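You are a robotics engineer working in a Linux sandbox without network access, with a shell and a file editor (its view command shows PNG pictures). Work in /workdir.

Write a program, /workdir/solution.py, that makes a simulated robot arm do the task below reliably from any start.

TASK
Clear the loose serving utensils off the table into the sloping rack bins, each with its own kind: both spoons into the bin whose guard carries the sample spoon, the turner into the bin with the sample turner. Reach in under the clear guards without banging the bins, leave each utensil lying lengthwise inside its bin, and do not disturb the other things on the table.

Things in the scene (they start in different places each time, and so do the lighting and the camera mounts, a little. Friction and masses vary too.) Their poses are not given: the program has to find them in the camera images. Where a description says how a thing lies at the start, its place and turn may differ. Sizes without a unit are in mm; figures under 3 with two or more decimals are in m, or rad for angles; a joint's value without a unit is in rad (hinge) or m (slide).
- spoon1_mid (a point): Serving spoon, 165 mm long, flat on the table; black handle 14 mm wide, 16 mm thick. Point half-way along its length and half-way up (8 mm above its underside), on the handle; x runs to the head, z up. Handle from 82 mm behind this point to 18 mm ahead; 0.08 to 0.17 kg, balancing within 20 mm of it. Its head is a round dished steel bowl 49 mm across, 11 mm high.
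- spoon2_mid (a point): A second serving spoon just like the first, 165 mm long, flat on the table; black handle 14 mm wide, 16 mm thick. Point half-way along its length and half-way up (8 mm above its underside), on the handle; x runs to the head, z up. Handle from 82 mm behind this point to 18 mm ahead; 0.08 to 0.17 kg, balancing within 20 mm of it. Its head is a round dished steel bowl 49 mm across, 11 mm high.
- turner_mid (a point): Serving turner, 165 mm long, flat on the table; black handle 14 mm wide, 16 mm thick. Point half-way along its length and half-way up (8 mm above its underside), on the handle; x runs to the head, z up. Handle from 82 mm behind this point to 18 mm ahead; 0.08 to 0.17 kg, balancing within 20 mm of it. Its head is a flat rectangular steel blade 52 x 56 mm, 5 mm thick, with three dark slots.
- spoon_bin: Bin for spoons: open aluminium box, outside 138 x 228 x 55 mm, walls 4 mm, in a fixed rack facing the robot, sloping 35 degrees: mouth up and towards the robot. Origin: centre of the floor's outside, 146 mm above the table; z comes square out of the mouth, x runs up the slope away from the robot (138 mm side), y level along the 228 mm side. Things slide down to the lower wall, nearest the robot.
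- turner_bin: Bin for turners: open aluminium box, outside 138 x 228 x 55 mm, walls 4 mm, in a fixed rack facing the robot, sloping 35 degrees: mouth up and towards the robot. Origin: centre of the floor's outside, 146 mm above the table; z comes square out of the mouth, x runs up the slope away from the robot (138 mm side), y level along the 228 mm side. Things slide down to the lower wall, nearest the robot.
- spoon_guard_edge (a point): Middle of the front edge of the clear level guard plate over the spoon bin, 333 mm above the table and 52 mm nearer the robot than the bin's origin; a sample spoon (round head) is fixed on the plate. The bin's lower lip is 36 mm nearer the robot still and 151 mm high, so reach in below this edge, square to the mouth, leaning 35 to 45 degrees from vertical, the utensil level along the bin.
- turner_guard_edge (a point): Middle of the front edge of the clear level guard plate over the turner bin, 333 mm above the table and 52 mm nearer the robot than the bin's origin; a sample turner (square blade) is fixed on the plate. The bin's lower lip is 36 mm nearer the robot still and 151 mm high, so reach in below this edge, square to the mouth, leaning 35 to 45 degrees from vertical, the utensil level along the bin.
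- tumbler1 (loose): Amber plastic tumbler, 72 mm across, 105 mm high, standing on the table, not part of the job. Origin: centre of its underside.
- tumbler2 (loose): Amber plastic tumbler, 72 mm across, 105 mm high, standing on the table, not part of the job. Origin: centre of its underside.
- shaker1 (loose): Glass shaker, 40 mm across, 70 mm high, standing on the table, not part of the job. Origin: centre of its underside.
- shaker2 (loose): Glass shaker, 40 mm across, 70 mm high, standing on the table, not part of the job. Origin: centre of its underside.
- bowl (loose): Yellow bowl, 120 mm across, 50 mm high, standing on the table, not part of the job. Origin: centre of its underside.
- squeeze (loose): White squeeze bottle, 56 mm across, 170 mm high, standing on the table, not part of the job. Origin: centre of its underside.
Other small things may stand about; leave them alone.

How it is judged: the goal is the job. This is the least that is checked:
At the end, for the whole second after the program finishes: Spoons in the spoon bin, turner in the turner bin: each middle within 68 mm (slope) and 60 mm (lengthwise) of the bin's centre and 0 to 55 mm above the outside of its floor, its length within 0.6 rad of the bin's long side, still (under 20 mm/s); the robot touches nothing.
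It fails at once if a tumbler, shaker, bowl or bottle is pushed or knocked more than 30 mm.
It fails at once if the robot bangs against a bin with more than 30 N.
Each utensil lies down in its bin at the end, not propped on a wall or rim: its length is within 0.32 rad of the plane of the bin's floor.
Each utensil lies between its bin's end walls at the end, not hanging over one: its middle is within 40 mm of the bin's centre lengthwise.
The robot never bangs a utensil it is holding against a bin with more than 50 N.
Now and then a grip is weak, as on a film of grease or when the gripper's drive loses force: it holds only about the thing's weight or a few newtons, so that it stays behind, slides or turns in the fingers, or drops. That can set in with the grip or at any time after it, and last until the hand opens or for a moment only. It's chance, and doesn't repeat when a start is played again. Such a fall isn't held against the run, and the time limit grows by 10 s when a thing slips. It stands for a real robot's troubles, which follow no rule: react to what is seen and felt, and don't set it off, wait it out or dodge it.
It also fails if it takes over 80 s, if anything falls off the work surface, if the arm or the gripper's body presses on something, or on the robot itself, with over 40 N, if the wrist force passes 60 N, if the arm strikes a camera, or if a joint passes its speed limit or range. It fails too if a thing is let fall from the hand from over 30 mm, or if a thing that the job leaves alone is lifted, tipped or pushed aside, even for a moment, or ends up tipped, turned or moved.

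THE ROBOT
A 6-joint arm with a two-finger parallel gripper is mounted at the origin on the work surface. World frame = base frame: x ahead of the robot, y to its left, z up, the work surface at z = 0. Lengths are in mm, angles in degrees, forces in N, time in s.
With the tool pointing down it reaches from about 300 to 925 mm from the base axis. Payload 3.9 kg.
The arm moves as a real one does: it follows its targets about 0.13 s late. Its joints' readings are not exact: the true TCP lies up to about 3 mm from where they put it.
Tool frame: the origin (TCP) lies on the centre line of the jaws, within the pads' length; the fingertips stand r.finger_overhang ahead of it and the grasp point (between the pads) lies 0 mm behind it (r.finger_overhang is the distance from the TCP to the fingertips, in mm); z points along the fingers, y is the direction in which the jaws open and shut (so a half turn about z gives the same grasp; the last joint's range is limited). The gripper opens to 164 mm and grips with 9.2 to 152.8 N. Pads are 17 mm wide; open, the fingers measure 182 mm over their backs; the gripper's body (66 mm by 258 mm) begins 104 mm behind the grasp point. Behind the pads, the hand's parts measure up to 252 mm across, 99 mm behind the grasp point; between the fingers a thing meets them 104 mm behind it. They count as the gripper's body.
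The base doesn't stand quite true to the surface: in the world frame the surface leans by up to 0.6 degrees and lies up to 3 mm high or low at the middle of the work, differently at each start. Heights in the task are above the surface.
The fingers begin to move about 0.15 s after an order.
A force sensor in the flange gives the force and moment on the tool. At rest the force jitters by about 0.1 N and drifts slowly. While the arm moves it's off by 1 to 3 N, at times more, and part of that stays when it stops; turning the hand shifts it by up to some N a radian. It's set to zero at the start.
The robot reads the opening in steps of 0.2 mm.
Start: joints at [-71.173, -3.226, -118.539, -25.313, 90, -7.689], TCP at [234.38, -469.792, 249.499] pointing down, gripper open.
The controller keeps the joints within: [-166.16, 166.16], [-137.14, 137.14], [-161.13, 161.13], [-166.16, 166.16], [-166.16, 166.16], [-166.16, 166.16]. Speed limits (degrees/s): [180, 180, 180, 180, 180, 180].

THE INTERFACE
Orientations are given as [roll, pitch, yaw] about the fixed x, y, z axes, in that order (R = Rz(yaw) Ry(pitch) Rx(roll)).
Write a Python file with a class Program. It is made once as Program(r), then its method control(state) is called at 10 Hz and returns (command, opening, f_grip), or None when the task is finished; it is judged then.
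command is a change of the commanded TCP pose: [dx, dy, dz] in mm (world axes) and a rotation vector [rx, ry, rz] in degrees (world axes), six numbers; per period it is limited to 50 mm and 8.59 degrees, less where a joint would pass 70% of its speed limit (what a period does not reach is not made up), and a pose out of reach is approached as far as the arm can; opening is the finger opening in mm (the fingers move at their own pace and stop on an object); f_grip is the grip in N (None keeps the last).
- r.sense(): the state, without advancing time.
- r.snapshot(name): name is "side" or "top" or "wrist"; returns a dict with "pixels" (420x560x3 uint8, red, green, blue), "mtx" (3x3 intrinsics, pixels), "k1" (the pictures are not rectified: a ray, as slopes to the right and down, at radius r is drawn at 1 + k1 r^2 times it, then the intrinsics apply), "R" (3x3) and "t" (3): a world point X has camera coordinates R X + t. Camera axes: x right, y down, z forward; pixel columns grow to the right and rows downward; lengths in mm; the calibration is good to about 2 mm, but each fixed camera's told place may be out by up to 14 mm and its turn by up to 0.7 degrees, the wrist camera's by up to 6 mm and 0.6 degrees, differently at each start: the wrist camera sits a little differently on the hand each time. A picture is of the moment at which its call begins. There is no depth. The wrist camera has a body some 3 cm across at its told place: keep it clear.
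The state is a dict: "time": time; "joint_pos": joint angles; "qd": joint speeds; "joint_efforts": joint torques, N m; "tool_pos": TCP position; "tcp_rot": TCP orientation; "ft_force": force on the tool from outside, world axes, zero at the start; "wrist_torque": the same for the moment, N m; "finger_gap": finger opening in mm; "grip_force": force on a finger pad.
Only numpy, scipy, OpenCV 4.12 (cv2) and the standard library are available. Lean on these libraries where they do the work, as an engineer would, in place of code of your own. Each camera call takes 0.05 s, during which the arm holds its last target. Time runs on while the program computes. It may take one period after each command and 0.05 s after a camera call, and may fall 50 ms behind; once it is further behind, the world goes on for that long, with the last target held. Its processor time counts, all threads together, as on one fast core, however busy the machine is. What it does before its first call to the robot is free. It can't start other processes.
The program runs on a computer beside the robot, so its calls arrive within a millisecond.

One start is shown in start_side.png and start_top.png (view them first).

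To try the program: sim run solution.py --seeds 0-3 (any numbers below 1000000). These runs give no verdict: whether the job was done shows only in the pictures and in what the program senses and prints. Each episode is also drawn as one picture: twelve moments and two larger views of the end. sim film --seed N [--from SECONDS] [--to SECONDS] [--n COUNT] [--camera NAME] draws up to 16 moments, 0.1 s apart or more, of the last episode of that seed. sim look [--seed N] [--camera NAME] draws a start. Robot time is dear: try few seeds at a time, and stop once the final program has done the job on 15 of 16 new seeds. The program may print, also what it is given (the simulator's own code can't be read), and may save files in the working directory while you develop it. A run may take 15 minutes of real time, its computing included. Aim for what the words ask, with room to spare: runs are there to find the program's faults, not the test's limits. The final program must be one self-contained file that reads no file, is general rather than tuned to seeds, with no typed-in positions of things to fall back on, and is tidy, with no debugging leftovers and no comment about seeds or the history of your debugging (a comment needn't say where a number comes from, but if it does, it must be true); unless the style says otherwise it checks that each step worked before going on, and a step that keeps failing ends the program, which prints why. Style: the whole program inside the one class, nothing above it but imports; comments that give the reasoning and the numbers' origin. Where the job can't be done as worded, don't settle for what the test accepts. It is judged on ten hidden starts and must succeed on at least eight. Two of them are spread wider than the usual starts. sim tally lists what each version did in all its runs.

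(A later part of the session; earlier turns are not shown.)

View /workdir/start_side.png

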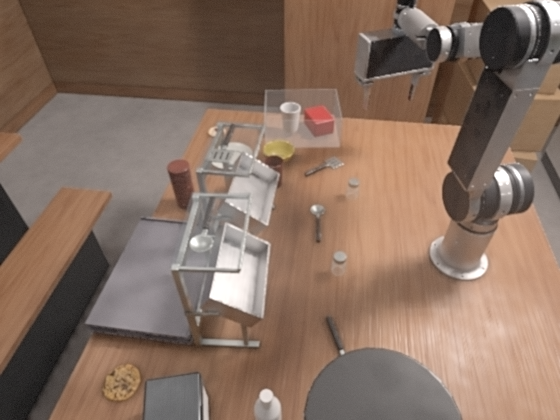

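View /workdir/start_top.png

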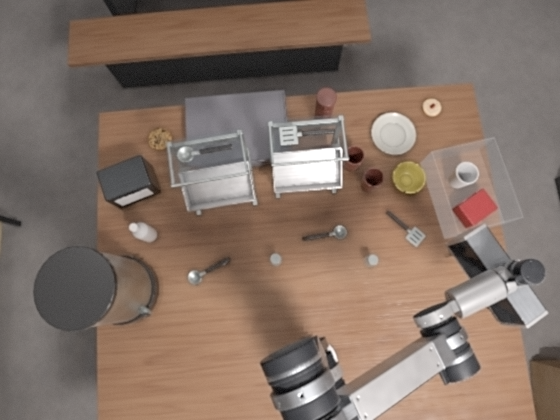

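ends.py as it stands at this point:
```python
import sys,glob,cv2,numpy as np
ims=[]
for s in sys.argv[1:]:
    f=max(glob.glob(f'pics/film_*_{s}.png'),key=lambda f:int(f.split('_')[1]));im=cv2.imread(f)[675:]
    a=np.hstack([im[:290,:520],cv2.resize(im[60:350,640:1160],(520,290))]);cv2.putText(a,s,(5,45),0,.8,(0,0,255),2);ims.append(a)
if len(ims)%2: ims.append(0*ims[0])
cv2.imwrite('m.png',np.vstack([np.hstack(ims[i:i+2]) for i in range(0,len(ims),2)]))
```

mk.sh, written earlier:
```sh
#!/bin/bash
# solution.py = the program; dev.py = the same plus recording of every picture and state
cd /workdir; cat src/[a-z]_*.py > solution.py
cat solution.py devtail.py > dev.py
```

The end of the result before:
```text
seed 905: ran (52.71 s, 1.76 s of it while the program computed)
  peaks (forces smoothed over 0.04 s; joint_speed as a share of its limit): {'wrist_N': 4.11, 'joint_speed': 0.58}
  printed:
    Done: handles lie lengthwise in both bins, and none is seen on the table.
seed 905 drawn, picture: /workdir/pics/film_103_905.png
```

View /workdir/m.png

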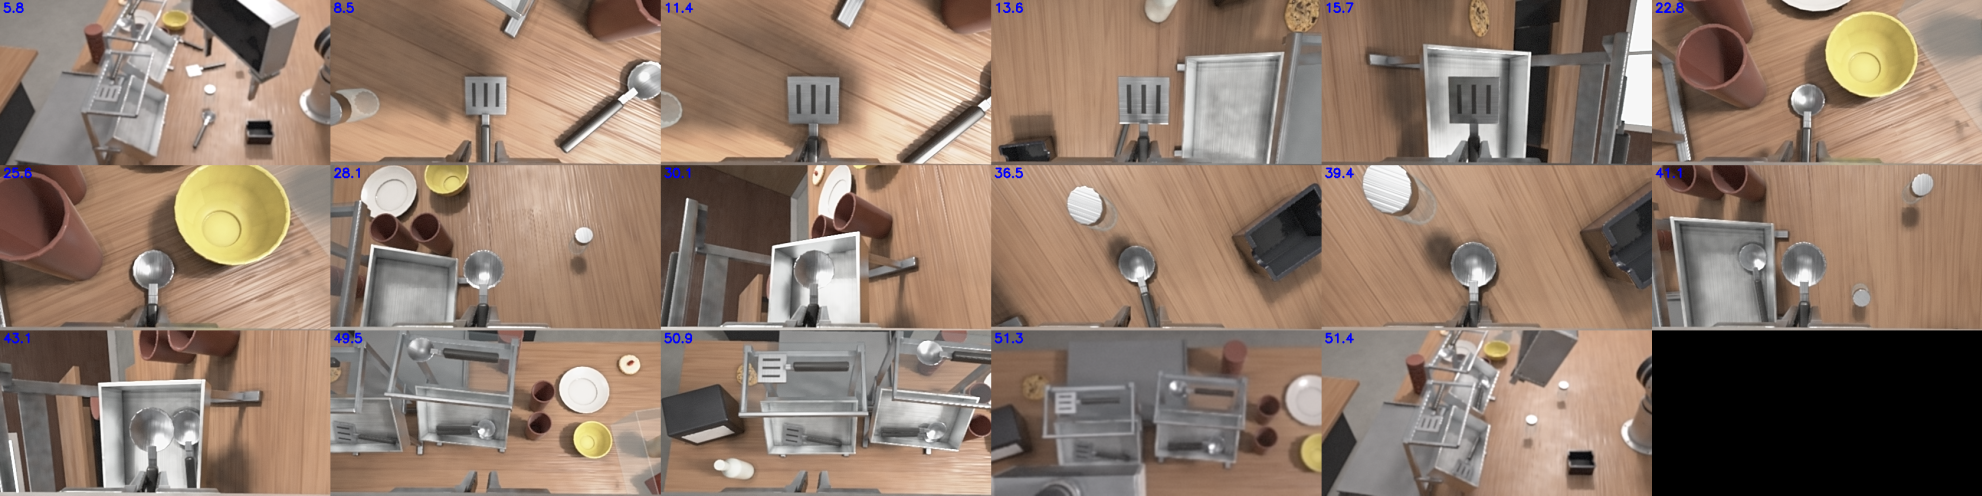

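```bash
cd /workdir && sed -n 1,75p solution.py; sed -n '/-- planning/,/-- handling/p' solution.py | cut -c1-125 | head -420
```

```bash
cd /workdir && python3 - <<'E'
import ast,re
s=open('solution.py').read();t=ast.parse(s)
print([type(n).__name__ for n in t.body],len(s.splitlines()),max(map(len,s.splitlines())))
for n in t.body[-1].body:
    if isinstance(n,ast.FunctionDef) and len(re.findall(r'\.'+n.name+r'\b',s))==0: print('unused',n.name)
for w in ('itertools','Counter','ndimage','optimize','cKDTree','Rotation'): print(w,s.count(w),end='; ')
for f in ast.walk(t):
    if isinstance(f,ast.FunctionDef):
        st={x.id for x in ast.walk(f) if isinstance(x,ast.Name) and isinstance(x.ctx,ast.Store)}|{a.arg for a in f.args.args};ld={x.id for x in ast.walk(f) if isinstance(x,ast.Name) and isinstance(x.ctx,ast.Load)}
        if st-ld-{'_','self'}: print(f.name,st-ld)
E
grep -n -i "seed\|debug\|open(" solution.py
```

```text
import itertools
from collections import Counter
from types import SimpleNamespace

import cv2
import numpy as np
from scipy import ndimage, optimize
from scipy.spatial import cKDTree
from scipy.spatial.transform import Rotation


class Program:
    """Clears two spoons and a turner off the table into their sloping bins.

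    1. Survey: the cameras find the racks, the samples, the utensils and whatever must not be
       touched. The same pictures correct the cameras' mounts and the table's plane.
    2. For each utensil: plan a hold and a path that keep clear of everything, look again from
       close by, grip the handle, check by camera how it sits, reach in under the guard, and let
       go 4 mm off the bin's floor. One that lies in a tight spot is first lifted or raked into
       the open; one that slips is looked for; one that swings is put down and taken afresh.
    3. Look into the bins and over the table.

    The hand leans 52 to 58 degrees in a bin, not the 35 to 45 asked for: at 45 its body and
    lower finger all but fill the gap between the guard and the bin's lip (see entry_path).

    Lengths are in mm and angles in degrees unless noted. Poses are [x, y, z, roll, pitch, yaw]
    in the table's frame: the world frame, corrected for the table's lean and height. Steps are
    generators that yield one order per control period.
    """

    class Trouble(Exception):
        """A step has failed for good; the message says why."""

    class Slip(Exception):
        """The utensil has left the fingers."""

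    # Arm: shoulder height, upper arm, forearm, sideways offset, wrist link and
    # wrist-to-TCP length, fitted to logged joint angles and TCP poses.
    SHOULDER, UPPER, FORE, SIDE, LINK, TOOL = 273.52, 422.98, 355.59, 70.23, 222.65, 294.29

    # The bins' slope, as told, and their axes in a level frame.
    SLOPE = np.radians(35)
    BIN_AXES = np.array([[np.cos(SLOPE), 0, -np.sin(SLOPE)], [0, 1, 0],
                         [np.sin(SLOPE), 0, np.cos(SLOPE)]])

    # Shapes that the task does not give, fitted to pictures. On a rack: x, z and radius of the
    # rod along the guard's front edge and of the sample's handle. On the hand: x and z of the
    # black panel's edge; a pad's dark edge beyond the half opening, and its x at both ends.
    ROD = (-48.3, 335.0, 3.6)
    SAMPLE = (36.0, 346.0, 8.4)
    PANEL = (31.4, -116.0)
    PAD = (0.85, 8.2, 8.2)

    KINDS = ("spoon", "spoon", "turner")
    # Newtons. A handle held 26 mm off its middle was measured to stay level down to 7 N.
    GRIP = 60
    # Camera stations, high enough for the fingers to clear the samples (355 mm). Those with
    # a pitch look under the guards, right and left; the others cover the table in reach.
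    LOOKOUTS = np.array([(380, -290, 400, 0, 0, -30), (470, -80, 450, 0, 22, 0),
                         (400, 50, 400, 0, 0, 0), (470, 240, 450, 0, 22, 0),
                         (380, 270, 400, 0, 0, 40)], float)
    # Tilts of the hand along the handle that the planner may pick from (see entries).
    PITCHES = (0, -12, 12, -22, 22, -32, 32)

    def __init__(self, r):
        cv2.setNumThreads(1)  # all threads' time is counted
        self.r = r
        self.lens = {}  # undistortion maps
        self.mount = dict.fromkeys(("wrist", "top", "side"), np.zeros(6))  # errors of turn and place
        self.table = np.eye(4)
        self.racks, self.empty_bins = [], []  # right one first; pictures of them at the start
        self.fixed, self.trim = None, 0.0  # things to leave alone; mm taken off their margins
        self.loose, self.held, self.stowed, self.swings = [], None, [], 0
        self.state = self.pose = self.sent = None  # last reading; target as pose and as sent
        self.opening, self.grip = 164.0, 30.0
    # ------------------------------------------------------------------ planning

    def hand_boxes(self, opening):
        """The hand as boxes (low corner, high corner) in the tool frame. Widths are as told;
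        the body's depth and the fingers' thickness were read off the fixed cameras' pictures."""
        half = opening / 2
        boxes = [((-33, -129, -240), (33, 129, -104)),  # body
                 ((-42, -42, -380), (42, 42, -237)),  # wrist
                 ((52, -3, -244), (96, 41, -200)),  # camera, with its 6 mm of doubt
                 ((-22, -half - 45, -104), (22, half + 45, -89))]  # finger carriages
        finger = (9, 8, -20, self.r.finger_overhang), (12, 10, -50, -20), (18, 12, -89, -50)
        for x, thick, back, front in finger:
            boxes += [((-x, half, back), (x, half + thick, front)),
                      ((-x, -half - thick, back), (x, -half, front))]
        return np.array(boxes, float)

    @staticmethod
    def utensil_boxes(kind, slide=0.0):
        """A utensil as boxes in its own frame, lengthened by how far it may slide."""
        heads = [(31, 83, 28)] if kind == "turner" else [(33, 83, 14), (38, 78, 21), (45, 71, 25)]
        return np.array([((a - slide, -half, 0), (b + slide, half, 16))
                         for a, b, half in [(-83, 35, 7)] + heads], float)

    @staticmethod
    def room(R, origins, boxes, points):
        """For each placement of the boxes: the room left beyond the points' own margins (mm),
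        counted up to 20."""
        reach = np.linalg.norm(abs(boxes).max(axis=(0, 1))) + 40
        around = abs(points[:, :3] - origins.mean(axis=0)) < np.ptp(origins, axis=0) + reach
        points = points[around.all(axis=1)].astype(np.float32)
        local = (points[:, :3] - origins[:, None].astype(np.float32)) @ R.astype(np.float32)
        low, high = boxes.min(axis=(0, 1)) - 40, boxes.max(axis=(0, 1)) + 40
        near = np.ones(local.shape[:2], bool)
        for axis in range(3):
            near &= (local[..., axis] > low[axis]) & (local[..., axis] < high[axis])
        which, point = np.nonzero(near)
        local, boxes = local[which, point, None], boxes.astype(np.float32)
        outside = np.maximum(np.maximum(boxes[:, 0] - local, local - boxes[:, 1]), 0)
        distance = np.sqrt(np.einsum("pbi,pbi->pb", outside, outside).min(axis=1))
        result = np.full(len(origins), 20, np.float32)
        np.minimum.at(result, which, distance - points[point, 3])
        return result

    def obstacles(self, but=None):
        """Points [x, y, z, margin] on everything but one rack or utensil."""
        return np.vstack([self.fixed + (0, 0, self.trim, -self.trim)]  # trimmed at the sides only
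                         + [rack.points for rack in self.racks if rack is not but]
                         + [self.utensil_points(u) for u in self.loose if u is not but])

    def reachable(self, poses):
        """Inside the joints' ranges with some degrees to spare, and with the housing of joint 4
        (about 105 mm across) clear of the base, the shoulder and small things on the table."""
        q, joint4 = self.joints(poses)
        off_axis = np.hypot(joint4[:, 0], joint4[:, 1]) > np.where(joint4[:, 2] > 470, 105, 160)
        in_range = (abs(q) < (160, 130, 158, 163.5, 160, 161)).all(axis=1) & (q[:, 2] < -15)
        return in_range & off_axis & (joint4[:, 2] > 125)

    def pose_room(self, poses, opening, points, held=None):
        """Room around the hand, and around the utensil in it, at each pose; -99 if out of reach."""
        poses = np.atleast_2d(poses)
        R = self.axes(poses)
        room = self.room(R, poses[:, :3], self.hand_boxes(opening), points)
        if held:
            room = np.minimum(room, self.room(R @ held.seat[:3, :3], poses[:, :3] + R @ held.seat[:3, 3],
                                              self.utensil_boxes(held.kind), points))
        return np.where(self.reachable(poses), room, -99)

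    def route(self, start, goal, opening, points, held=None):
        """The quickest of a family of paths (straight, up and over, backing out first) that
        keeps 12 mm of extra room, or as much as its ends allow. None if there is none."""
        def raised(pose, z, back=0):
            return np.r_[pose[0] - back, pose[1], max(pose[2], z), pose[3:]]

        def duration(path):
            steps = np.diff(path, axis=0)
            seconds = np.maximum(np.linalg.norm(steps[:, :3], axis=1) / 450,
                                 np.linalg.norm(steps[:, 3:], axis=1) / 80).sum() + 0.05 * len(path)
            if held:
                # Should it swing, a utensil hangs some 110 mm down: better carry it high.
                low = np.minimum(path[1:, 2], path[:-1, 2]) < 200
                seconds += np.linalg.norm(steps[low, :2], axis=1).sum() / 150
            return seconds

        heights = (70, 130, 200, 270, 400)
        exits = [[]] + [[raised(start, z)] for z in heights if z > start[2]]
        exits += [[raised(start, 0, 70), raised(start, z, 70)] for z in (130, 270)]
        exits += [[raised(start, z), raised(start, z, 110)] for z in (130, 270)]
        if start[4]:
            exits += [[self.hover(start), raised(self.hover(start), z)] for z in (130, 270)]
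        entries = [[]] + [[raised(goal, z)] for z in heights if z > goal[2]]
        entries += [[raised(goal, z, 110), raised(goal, z)] for z in (130, 270)]
        paths = sorted((np.array([start, *a, *b, goal]) for a in exits for b in entries), key=duration)
        ends = np.minimum(self.pose_room([start, goal], opening, points, held), 0)
        legs = {}

        def is_free(path, extra):
            """Tried coarsely, then finely if it is a close thing."""
            for step in (22, 6):
                poses = self.along(path, step)
                room, wanted = self.pose_room(poses, opening, points, held), extra
                for end, at_end in zip((start, goal), ends):
                    away = np.linalg.norm(poses[:, :2] - end[:2], axis=1) + abs(poses[:, 5] - end[5])
                    wanted = np.minimum(wanted, at_end - 0.5 + away / 8)
                if (room < wanted).any() or room.min() >= 12:
                    break
            return (room >= wanted).all()

        def leg_is_free(a, b):
            if (*a, *b) not in legs:
                legs[(*a, *b)] = is_free([a, b], 12)
            return legs[(*a, *b)]

        if ends[1] < -4:
            return None
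        for path in paths:
            # The arm cuts corners, so the path is also tried as it will be driven.
            if all(map(leg_is_free, path, path[1:])) and is_free(self.timed(path, 450), 2):
                return path[1:]
        return None

    def grip_pose(self, place, hold, aside=0):
        """Where the hand stands to take a utensil lying at `place`, or `aside` mm to its left."""
        x, y, _ = self.apply(self.flat(*place), (hold.along, aside, 0))
        bearing = np.degrees(np.arctan2(y, x)) - 9  # about the yaw at which joint 6 is centred
        yaw = bearing + self.wrap(place[2] + hold.twist + hold.flip - bearing)
        return np.array([x, y, self.grip_height(hold.pitch), 0, hold.pitch, yaw])

    def grip_height(self, pitch):
        """TCP height that puts the fingertips' lowest corner 2.5 mm off the table."""
        a = np.radians(abs(pitch))
        return 2.5 + self.r.finger_overhang * np.cos(a) + 8.5 * np.sin(a)

    def lying(self, held, pose):
        """[x, y, heading] of the held utensil when the hand is at `pose`."""
        T = self.frame(pose) @ held.seat
        return np.r_[T[:2, 3], np.degrees(np.arctan2(T[1, 0], T[0, 0]))]

    def hover(self, pose):
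        """The pose 55 mm back along the fingers."""
        return np.r_[pose[:3] - 55 * self.axes(pose)[0, :, 2], pose[3:]]

    def seated(self, thing, hold, pose):
        """The utensil once the jaws have shut and turned it square to them."""
        lies = self.flat(*pose[:2], pose[5] + hold.flip) @ self.flat(-hold.along, 0, 0)
        return SimpleNamespace(kind=thing.kind, pitch=hold.pitch, seat=np.linalg.inv(self.frame(pose)) @ lies)

    def holds(self, thing, pitches, points):
        """Ways to take a utensil that touch nothing else, best first, with their cost in seconds.

        The hand's body is 258 mm long across the handle and low enough to hit a bin, so it often
        can't stand square. It may then stand askew by `twist`: shutting jaws swing the handle
        round, with about 10 mm of slide at 60 degrees. It may also be pitched; `pitches` maps
        each allowed pitch to its cost. `along` is the grip's place ahead of the utensil's
        middle, and `flip` a half turn of the hand."""
        options = []
        styles = [(0, 7), (0, 4)] + [(sign * twist, play) for sign in (-1, 1)
                                     for twist, play in ((15, 6), (30, 6), (45, 5), (60, 5))]
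        for twist, play in styles:
            a = np.radians(abs(twist))
            opening = (14 + 17 * np.sin(a) + 2 * play) / np.cos(a)  # handle, pad and play each side
            # The leading finger has to come down behind the head, which starts at 30 mm.
            first = min(2, 25 - (opening / 2 + 8) * np.sin(a) - 10 * np.cos(a))
            group = [SimpleNamespace(along=along, twist=twist, flip=flip, pitch=pitch, opening=opening)
                     for along in (first, first - 14, first - 28, first - 42) if along > -55
                     for flip in (0, 180) for pitch in pitches]
            poses = np.array([self.grip_pose(thing.place, hold) for hold in group])
            room = self.pose_room(poses, opening, points)
            for hold, pose, spare in zip(group, poses, room):
                # A grip far from the balance point turns easily; a flip hides the head from the camera.
                hold.cost = (abs(twist) / 40 + abs(hold.along) / 18 + pitches[hold.pitch] + hold.flip / 250
                             + abs(pose[5] - self.pose[5]) / 130 + abs(abs(pose[5]) - 90) / 130
                             + max(0, 10 - spare) / 5 + 0.8 * (play < 5))
                if spare >= 0:
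                    options.append(hold)
        for hold in sorted(options, key=lambda hold: hold.cost):
            if self.hold_room(thing, hold, points) >= 0:
                yield hold

    def hold_room(self, thing, hold, points):
        """Least room while the hand comes down and while the utensil swings round."""
        pose = self.grip_pose(thing.place, hold)
        room = self.pose_room(self.along([pose, self.hover(pose)], 7), hold.opening, points).min()
        if hold.twist:
            frames = np.array([self.flat(*pose[:2], heading) @ self.rigid(shift=(-hold.along, 0, 0))
                               for heading in thing.place[2] + np.linspace(0, hold.twist, 9)])
            swing = self.room(frames[:, :3, :3], frames[:, :3, 3],
                              self.utensil_boxes(thing.kind, abs(hold.twist) / 6), points)
            room = min(room, swing[1:].min() - min(swing[0], 0))
        return room

    def entry_path(self, rack, held, side, lean, early=0.0):
        """Poses from in front of a bin to the release, and the least room (mm) in its mouth.

        The hand's body reaches 129 mm up from the fingers and must pass under the guard's rod,
        while the utensil's head (28 mm) and then the lower finger (20 mm when open) pass over
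        the bin's lip. The more the hand leans, the wider the gap between rod and lip looks to
        it: 150 mm at 45 degrees, which is too little, and 169 mm at 58. So the path is laid
        out from the lip's inner edge, `up` across the fingers and `back` along them, for the
        middle of the handle. The hand leans over while its body is still short of the rod."""
        lip = self.in_bin((-65, 0, 55))[::2]
        pitch = np.radians(abs(held.pitch))
        # How far behind the handle the body (104 mm behind the TCP, 66 mm thick) begins.
        face = self.grip_height(held.pitch) - 8 + 104 * np.cos(pitch) - 33 * np.sin(pitch)

        def directions(angle):
            c, s = np.cos(np.radians(angle)), np.sin(np.radians(angle))
            return np.array([[c, s], [-s, c]])

        def short_of_rod(angle, room):
            return (directions(angle) @ (self.ROD[:2] - lip))[1] + self.ROD[2] + room - face

        gap = (directions(lean) @ (self.ROD[:2] - lip))[0] - self.ROD[2] - 129
        skew = np.radians(lean) - self.SLOPE  # against the bin's walls and floor
        up = (gap + 20) / 2 - 1
        # The head's low edge ends 4 mm off the floor, which is 51 mm below the lip.
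        back = 8 + (up - 28) * -np.tan(skew) - (51 - 4) / np.cos(skew) + early
        # At the neck the body draws level with the rod; the wall has fallen away a little by then.
        neck = max(short_of_rod(lean, 4), back + 12)
        head = 28 + min(neck, 0) * np.tan(skew)
        neck_up = max((gap + head) / 2 - 1, up)
        steps = [(8, -62, 125), (24, 45, max(short_of_rod(24, 25), 70)),  # lean, up, back
                 (42, 58, max(short_of_rod(42, 20), 35)), (lean, 52, max(short_of_rod(lean, 16), 14)),
                 (lean, neck_up, neck), (lean, up, back)]
        middle = self.apply(held.seat, (0, 0, 8))
        poses = []
        for angle, *offset in steps:
            x, z = lip + offset @ directions(angle)
            pose = np.r_[self.apply(rack.frame, (x, 0, z)),
                         -side * angle, held.pitch, rack.heading + 90 * side]
            pose[:3] -= self.axes(pose)[0] @ middle
            poses.append(pose)
        return np.array(poses), (gap - max(head, 20)) / 2

    def entries(self, held):
        """The workable ways into the held utensil's bin, as (cost, side, lean), best first.
        Joint 4 runs out of range as the hand leans, soonest for a rack straight ahead; a hand
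        that is pitched along the handle comes from the side, and can lean further."""
        rack = self.rack_for(held.kind)
        points, options = self.obstacles(but=rack), []
        for side in (-1, 1):
            for lean in (58, 56.5, 55, 53.5, 52):
                path, room = self.entry_path(rack, held, side, lean)
                if room > 4 and self.reachable(path).all():
                    if self.pose_room(self.along(path, 30), 22, points, held).min() >= 0:
                        options.append((max(0, 9.5 - room) * 0.9, side, lean))
                        break
        return sorted(options)

    def rack_for(self, kind):
        return next(rack for rack in self.racks if rack.kind == kind)

    def pitch_costs(self, kind):
        """The pitches with which this kind of utensil can be brought into its bin, and their cost."""
        costs = {}
        for pitch in self.PITCHES:
            seat = np.linalg.inv(self.frame((0, 0, self.grip_height(pitch), 0, pitch, 0)))
            options = self.entries(SimpleNamespace(kind=kind, pitch=pitch, seat=seat))
            if options:
                costs[pitch] = options[0][0] + abs(pitch) / 40
        return costs

    def lift_off(self, pose, held, points):
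        """The first 25 mm off the table: straight up if that takes the hand no nearer to
        anything, or else the way it came. None if neither will do."""
        for lifted in (pose + (0, 0, 25, 0, 0, 0), (pose + self.hover(pose)) / 2):
            room = self.pose_room(self.along([pose, lifted], 5), 14, points, held)
            if room.min() >= min(room[0], 0) - 0.5:
                return lifted
        return None

    def way_to_bin(self, pose, held, points):
        """(side, lean, route to the bin's front) for a utensil taken at `pose`, or None."""
        lifted = self.lift_off(pose, held, points)
        if lifted is None:
            return None
        for _, side, lean in sorted(self.entries(held), key=lambda e: e[0] + abs(90 * e[1] - pose[5]) / 120):
            front = self.entry_path(self.rack_for(held.kind), held, side, lean)[0][0]
            path = self.route(lifted, front, 14, points, held)
            if path is not None:
                return side, lean, np.vstack([lifted, path])
        return None

    def way_to_open_table(self, pose, held, points):
        """A route to the nearest spot where a utensil, taken at `pose`, can be put down and then
        be gripped in a way that suits its bin. Returns the route and the last pose, or None."""
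        lifted = self.lift_off(pose, held, points)
        if lifted is None:
            return None
        shifts = np.array([(dx, dy, 1, 0, 0, turn) for turn, dx, dy in itertools.product(
            (0, -25, 25, -50, 50), (0, -25, -50, -80, -120, -170), (0, -30, 30, -70, 70, -130, 130))])
        shifts = shifts[np.argsort(np.hypot(shifts[:, 0], shifts[:, 1]) + abs(shifts[:, 5]))][1:]
        for goals in np.array_split(pose + shifts, 7):
            goals = goals[self.pose_room(goals, 30, points, held) >= 4]
            if not len(goals):
                continue
            again = goals.copy()
            again[:, :3] += self.axes(goals) @ held.seat[:3, 3]
            good = np.zeros(len(goals), bool)
            for pitch in self.rack_for(held.kind).pitches:
                again[:, 2], again[:, 4] = self.grip_height(pitch), pitch
                good |= self.pose_room(again, 30, points) >= 8
            for goal in goals[good][:4]:
                above = goal + (0, 0, 12, 0, 0, 0)
                if self.pose_room(self.along([above, goal, self.hover(goal)], 7), 30, points).min() < 0:
                    continue
                path = self.route(lifted, above, 14, points, held)
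                moved = SimpleNamespace(kind=held.kind, place=self.lying(held, goal))
                if path is not None and any(self.useful_holds(moved, points, True)):
                    return np.vstack([lifted, path]), goal
        return None

    def useful_holds(self, thing, points, direct):
        """Of the six best holds, those from which the utensil gets to its bin, or else into the open."""
        pitches = self.rack_for(thing.kind).pitches if direct else {p: abs(p) / 25 for p in self.PITCHES}
        for hold in itertools.islice(self.holds(thing, pitches, points) if pitches else (), 6):
            pose = self.grip_pose(thing.place, hold)
            held = self.seated(thing, hold, pose)
            if (self.way_to_bin if direct else self.way_to_open_table)(pose, held, points):
                yield hold

    def rake_poses(self, place, hold):
        """Over the handle, down beside it, against it, at the stroke's end, and off again.
        The fingers meet the handle 18 mm from its axis (7 + 9, and 2 for their pitch)."""
        over, beside, against = (self.grip_pose(place, hold, -hold.side * mm) for mm in (0, 26, 18))
        off = beside + hold.stroke
        return np.array([self.hover(over), self.hover(beside), beside, against,
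                         against + hold.stroke, off, self.hover(off)])

    def rakes(self, thing, points):
        """Ways to push a utensil sideways to where it can be gripped. For this the hand's body
        stands along the handle, so it fits where a grip does not. The two open fingers push
        either side of the balance point, which keeps the utensil from turning."""
        lies = self.flat(*thing.place)
        for direct, far, slant, side in itertools.product(
                (True, False), (25, 45, 70, 100), (0, -0.3, 0.3), (-1, 1)):
            stroke = lies[:3, :3] @ (far * slant, far * side, 0)
            swept = lies[:3, 3] + np.linspace(0 * stroke, stroke, 6)
            room = self.room(lies[:3, :3], swept, self.utensil_boxes(thing.kind, 6), points)
            if room[-1] < 6 or room[1:].min() < min(room[0], 6):
                continue
            moved = SimpleNamespace(kind=thing.kind, place=thing.place + stroke)
            if not any(self.useful_holds(moved, points, direct)):
                continue
            options = []
            for rear, flip, pitch in itertools.product((-45, -25, -70), (-90, 90), self.PITCHES):
                # Fingers are 8 mm thick; the front one stays on the handle, at 13 mm.
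                hold = SimpleNamespace(along=(rear + 13) / 2, opening=5 - rear, twist=0, flip=flip,
                                       pitch=pitch, side=side, stroke=np.r_[stroke, 0, 0, 0])
                poses = self.rake_poses(thing.place, hold)
                if self.pose_room(poses[2], hold.opening, points)[0] >= 0:  # the tightest pose first
                    spare = self.pose_room(self.along(poses, 9), hold.opening, points).min()
                    if spare >= 0:
                        options.append((abs(pitch) / 10 - min(spare, 10), hold))
            yield from (hold for _, hold in sorted(options, key=lambda option: option[0]))

    def choose(self, trim=0.0):
        """The next step, as a generator. If no utensil can go straight to its bin, one is first
        lifted or else raked into the open; failing that, the margins round the things on the
        table (8 mm or more) are trimmed in steps, by 5 mm at most."""
        self.trim = trim
        for rack in self.racks:
            rack.pitches = rack.pitches or self.pitch_costs(rack.kind)
        for direct in (True, False):
            choices = []
            for thing in self.loose:
                holds = self.useful_holds(thing, self.obstacles(but=thing), direct)
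                best = next(holds, None)
                if best:
                    choices.append((best.cost, thing, itertools.chain([best], holds)))
            for _, thing, holds in sorted(choices, key=lambda choice: choice[0]):
                for hold in holds:
                    above = self.hover(self.grip_pose(thing.place, hold))
                    path = self.route(self.pose, above, hold.opening, self.obstacles())
                    if path is not None:
                        return self.fetch(thing, hold, path, direct)
        for thing in self.loose:
            for hold in self.rakes(thing, self.obstacles(but=thing)):
                above = self.rake_poses(thing.place, hold)[0]
                path = self.route(self.pose, above, hold.opening, self.obstacles())
                if path is not None:
                    return self.rake(thing, hold, path)
        if trim < 4:
            return self.choose(trim + 1.7)
        raise self.Trouble("no utensil can be taken to its bin without touching something else")

    # ------------------------------------------------------------------ moving

    def control(self, state):
        self.state = state
        return next(self.steps, None)

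    def here(self):
        """The measured TCP in table coordinates."""
        return self.apply(np.linalg.inv(self.table), self.state["tool_pos"])

    def command(self, pose):
        """One period's order: step the target to `pose`."""
        target = self.table @ self.frame(pose)
        turn = Rotation.from_matrix(target[:3, :3] @ self.sent[:3, :3].T).as_rotvec(degrees=True)
        step = np.r_[target[:3, 3] - self.sent[:3, 3], turn]
        self.sent, self.pose = target, np.array(pose, float)
        return step, self.opening, self.grip

    def wait(self, periods):
        for _ in range(periods):
            yield self.command(self.pose)

    def settle(self):
        """Wait for the arm, which trails its target, and check that it has arrived."""
        for _ in range(8):
            if abs(self.state["qd"]).max() < 2.5 and np.linalg.norm(self.here() - self.pose[:3]) < 2:
                return
            yield from self.wait(1)
        # The controller drops what it can't reach in a period; make that up.
        self.sent = self.tool_frame(self.state)
        yield from self.wait(5)
        if np.linalg.norm(self.here() - self.pose[:3]) > 3:
            raise self.Trouble("the arm does not reach its target")

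    def timed(self, path, speed):
```

```text
['Import', 'ImportFrom', 'ImportFrom', 'Import', 'Import', 'ImportFrom', 'ImportFrom', 'ImportFrom', 'ClassDef'] 1534 111
unused __init__
unused control
itertools 19; Counter 4; ndimage 2; optimize 2; cKDTree 2; Rotation 5;
```

```bash
cd /workdir && sed -i 's/are trimmed in steps, by 5 mm at most/are trimmed in three steps of 1.7 mm/; s/150 mm at 45 degrees, which is too little, and/150 mm at 45 degrees, which leaves only 1 mm, and/' src/e_plan.py && ./mk.sh && sim run solution.py --seeds 1001-1006 | grep -v drawn; python3 ends.py 1001 1002 1003 1004 1005 1006; sim tally | tail -1
```

View /workdir/m.png

```text
seed 1001: ran (62.59 s, 3.54 s of it while the program computed)
  peaks (forces smoothed over 0.04 s; joint_speed as a share of its limit): {'wrist_N': 4.68, 'joint_speed': 0.58}
  printed:
    Done: handles lie lengthwise in both bins, and none is seen on the table.
seed 1002: ran (60.7 s, 2.3 s of it while the program computed)
  peaks (forces smoothed over 0.04 s; joint_speed as a share of its limit): {'wrist_N': 4.96, 'joint_speed': 0.59}
  printed:
    The spoon slipped out of the fingers; looking for it.
    Done: handles lie lengthwise in both bins, and none is seen on the table.
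seed 1003: ran (54.91 s, 1.96 s of it while the program computed)
  peaks (forces smoothed over 0.04 s; joint_speed as a share of its limit): {'wrist_N': 4.46, 'joint_speed': 0.59}
  printed:
    Done: handles lie lengthwise in both bins, and none is seen on the table.
seed 1004: ran (69.29 s, 4.04 s of it while the program computed)
  peaks (forces smoothed over 0.04 s; joint_speed as a share of its limit): {'wrist_N': 5.15, 'joint_speed': 0.58}
  printed:
    Done: handles lie lengthwise in both bins, and none is seen on the table.
seed 1005: ran (56.03 s, 1.77 s of it while the program computed)
  peaks (forces smoothed over 0.04 s; joint_speed as a share of its limit): {'wrist_N': 4.16, 'joint_speed': 0.59}
  printed:
    Done: handles lie lengthwise in both bins, and none is seen on the table.
seed 1006: ran (55.45 s, 1.8 s of it while the program computed)
  peaks (forces smoothed over 0.04 s; joint_speed as a share of its limit): {'wrist_N': 5.74, 'joint_speed': 0.58}
  printed:
    Done: handles lie lengthwise in both bins, and none is seen on the table.
6 run
version 31, solution.py as it stands: 6 runs, on seeds 1001-1006; peak wrist force 6 N, highest fall 4 mm, largest shift of a thing to be left alone 0 mm
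```

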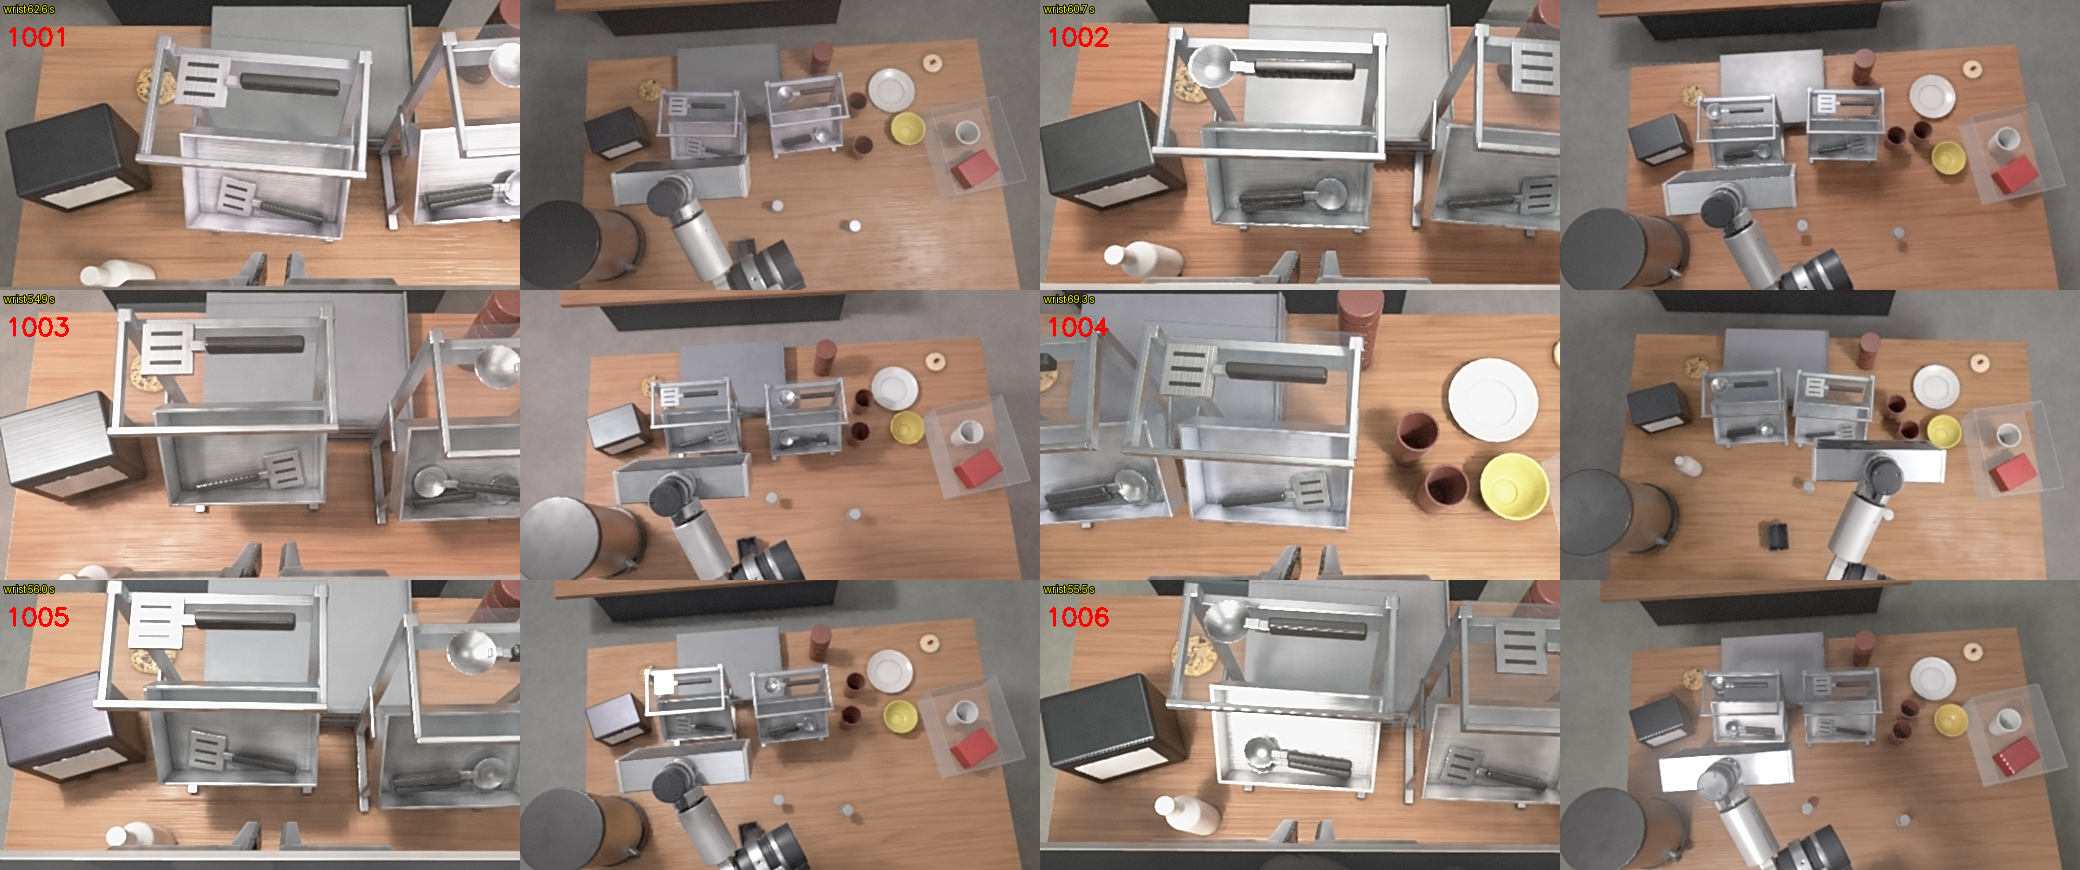

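```bash
cd /workdir && sim run solution.py --seeds 1007-1011 | grep -v drawn; python3 ends.py 1007 1008 1009 1010 1011; sim tally | tail -1
```

View /workdir/m.png

```text
seed 1007: ran (61.63 s, 1.77 s of it while the program computed)
  peaks (forces smoothed over 0.04 s; joint_speed as a share of its limit): {'wrist_N': 4.48, 'joint_speed': 0.58}
  printed:
    The grip on the spoon is not good; trying again.
    Done: handles lie lengthwise in both bins, and none is seen on the table.
seed 1008: ran (54.03 s, 1.77 s of it while the program computed)
  peaks (forces smoothed over 0.04 s; joint_speed as a share of its limit): {'wrist_N': 3.8, 'joint_speed': 0.59}
  printed:
    Done: handles lie lengthwise in both bins, and none is seen on the table.
seed 1009: ran (61.59 s, 1.79 s of it while the program computed)
  peaks (forces smoothed over 0.04 s; joint_speed as a share of its limit): {'wrist_N': 7.96, 'joint_speed': 0.58}
  printed:
    The grip on the spoon is not good; trying again.
    Done: handles lie lengthwise in both bins, and none is seen on the table.
seed 1010: ran (57.94 s, 1.94 s of it while the program computed)
  peaks (forces smoothed over 0.04 s; joint_speed as a share of its limit): {'wrist_N': 5.36, 'joint_speed': 0.59}
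  printed:
    Done: handles lie lengthwise in both bins, and none is seen on the table.
seed 1011: ran (55.85 s, 1.9 s of it while the program computed)
  peaks (forces smoothed over 0.04 s; joint_speed as a share of its limit): {'wrist_N': 4.36, 'joint_speed': 0.58}
  printed:
    Done: handles lie lengthwise in both bins, and none is seen on the table.
5 run
version 31, solution.py as it stands: 11 runs, on seeds 1001-1011; peak wrist force 8 N, highest fall 4 mm, largest shift of a thing to be left alone 0 mm
```

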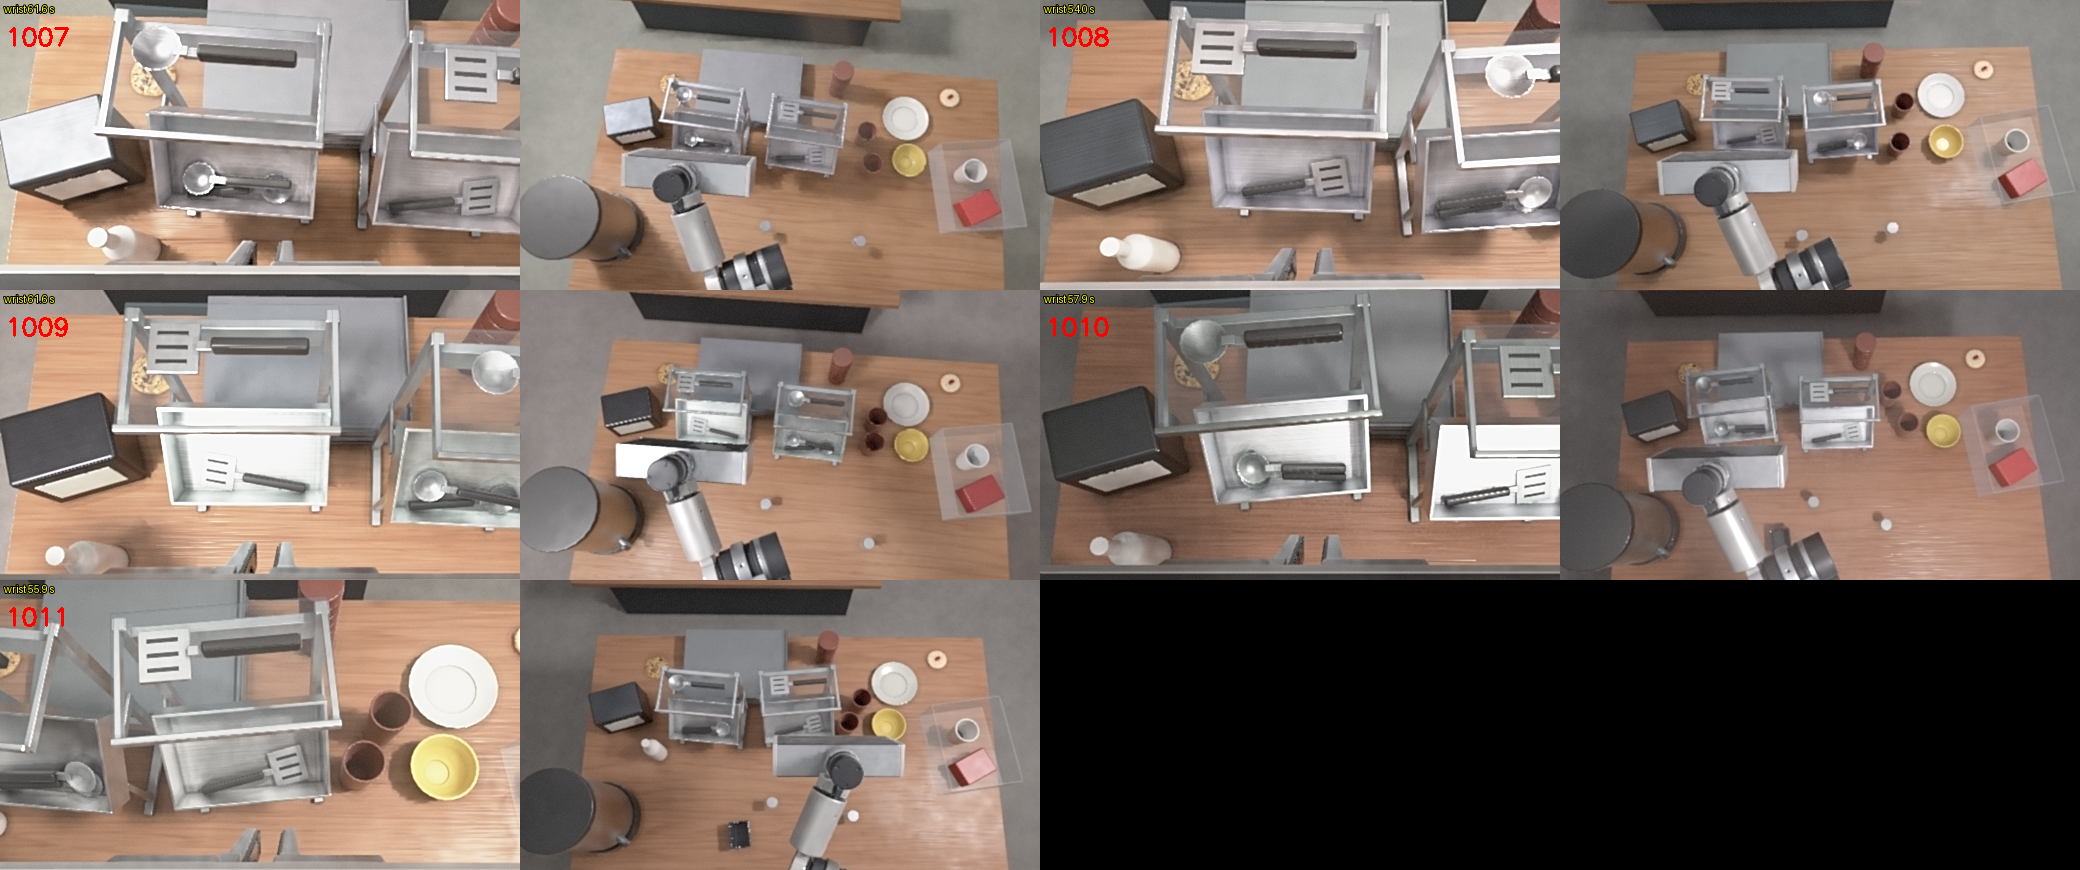

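```bash
cd /workdir && sim run solution.py --seeds 1012-1016 | grep -v drawn; python3 ends.py 1012 1013 1014 1015 1016; sim tally | tail -22
```

View /workdir/m.png

```text
seed 1012: ran (67.55 s, 2.45 s of it while the program computed)
  peaks (forces smoothed over 0.04 s; joint_speed as a share of its limit): {'wrist_N': 5.72, 'joint_speed': 0.58}
  printed:
    The turner slipped out of the fingers; looking for it.
    The grip on the spoon is not good; trying again.
    Done: handles lie lengthwise in both bins, and none is seen on the table.
seed 1013: ran (59.89 s, 2.19 s of it while the program computed)
  peaks (forces smoothed over 0.04 s; joint_speed as a share of its limit): {'wrist_N': 4.05, 'joint_speed': 0.58}
  printed:
    The turner slipped out of the fingers; looking for it.
    Done: handles lie lengthwise in both bins, and none is seen on the table.
seed 1014: ran (53.75 s, 1.8 s of it while the program computed)
  peaks (forces smoothed over 0.04 s; joint_speed as a share of its limit): {'wrist_N': 3.93, 'joint_speed': 0.58}
  printed:
    Done: handles lie lengthwise in both bins, and none is seen on the table.
seed 1015: ran (59.17 s, 1.97 s of it while the program computed)
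  peaks (forces smoothed over 0.04 s; joint_speed as a share of its limit): {'wrist_N': 4.94, 'joint_speed': 0.59}
  printed:
    There is no room to grip the turner; raking it clear.
    Done: handles lie lengthwise in both bins, and none is seen on the table.
seed 1016: ran (68.65 s, 3.75 s of it while the program computed)
  peaks (forces smoothed over 0.04 s; joint_speed as a share of its limit): {'wrist_N': 4.06, 'joint_speed': 0.59}
  printed:
    The spoon slipped out of the fingers; looking for it.
    Done: handles lie lengthwise in both bins, and none is seen on the table.
5 run
versions 1-19: 41 runs
version 20, solution.py: 10 runs, on seeds 501-510; peak wrist force 10 N, highest fall 2 mm, largest shift of a thing to be left alone 0 mm
version 21, sw.py: 1 runs, on seeds 509; peak wrist force 3 N, highest fall 0 mm, largest shift of a thing to be left alone 0 mm
version 22, dev.py: 1 runs, on seeds 509; peak wrist force 42 N, highest fall 1 mm, largest shift of a thing to be left alone 0 mm
version 23, solution.py: 12 runs, on seeds 509,601-611; peak wrist force 36 N, highest fall 2 mm, largest shift of a thing to be left alone 0 mm
version 24, sw.py: 1 runs, on seeds 611; peak wrist force 34 N, highest fall 0 mm, largest shift of a thing to be left alone 0 mm
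version 25, solution.py: 6 runs, on seeds 611,701-705; peak wrist force 14 N, highest fall 2 mm, largest shift of a thing to be left alone 0 mm
version 26, sw.py: 1 runs, on seeds 705; peak wrist force 3 N, highest fall 0 mm, largest shift of a thing to be left alone 0 mm
version 27, sw.py: 20 runs, on seeds 801-820; peak wrist force 3 N, highest fall 0 mm, largest shift of a thing to be left alone 0 mm
version 28, solution.py: 8 runs, on seeds 807,812,901-906; peak wrist force 53 N, highest fall 2 mm, largest shift of a thing to be left alone 0 mm
version 29, dev.py: 1 runs, on seeds 905; peak wrist force 52 N, highest fall 1 mm, largest shift of a thing to be left alone 0 mm
version 30, dev.py: 1 runs, on seeds 905; peak wrist force 4 N, highest fall 2 mm, largest shift of a thing to be left alone 0 mm
version 31, solution.py as it stands: 16 runs, on seeds 1001-1016; peak wrist force 8 N, highest fall 4 mm, largest shift of a thing to be left alone 0 mm
```

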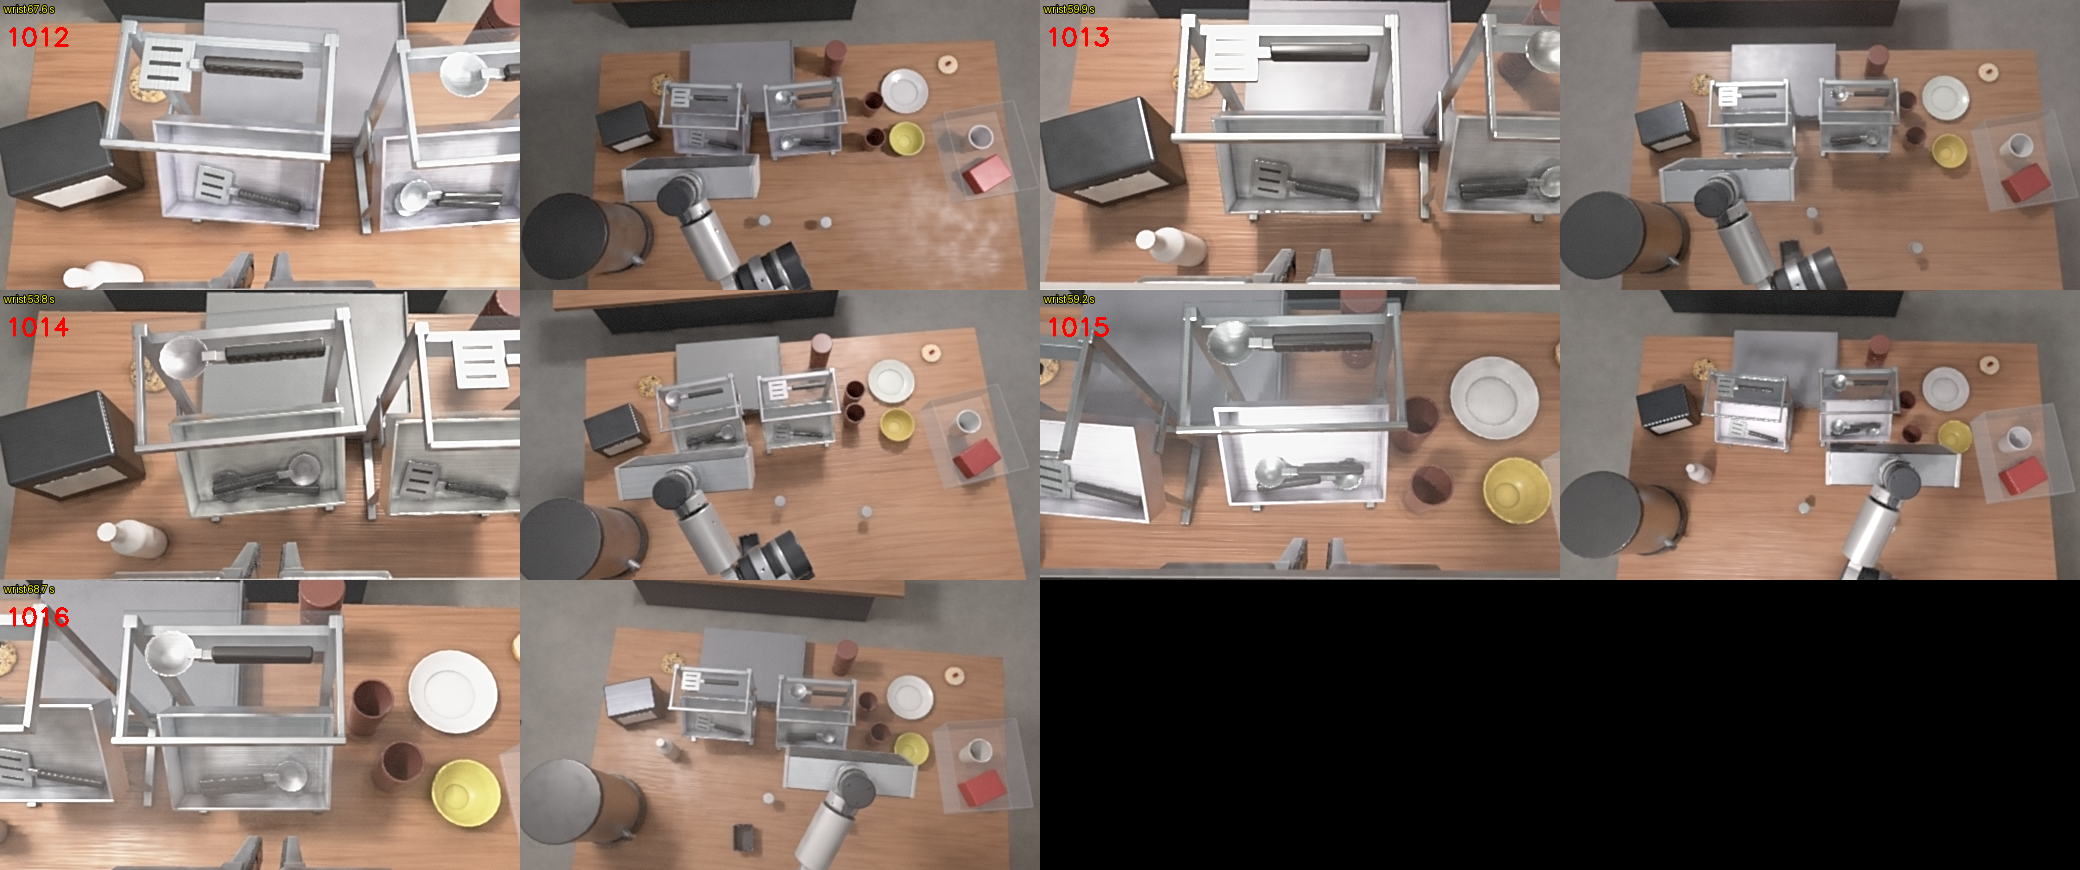

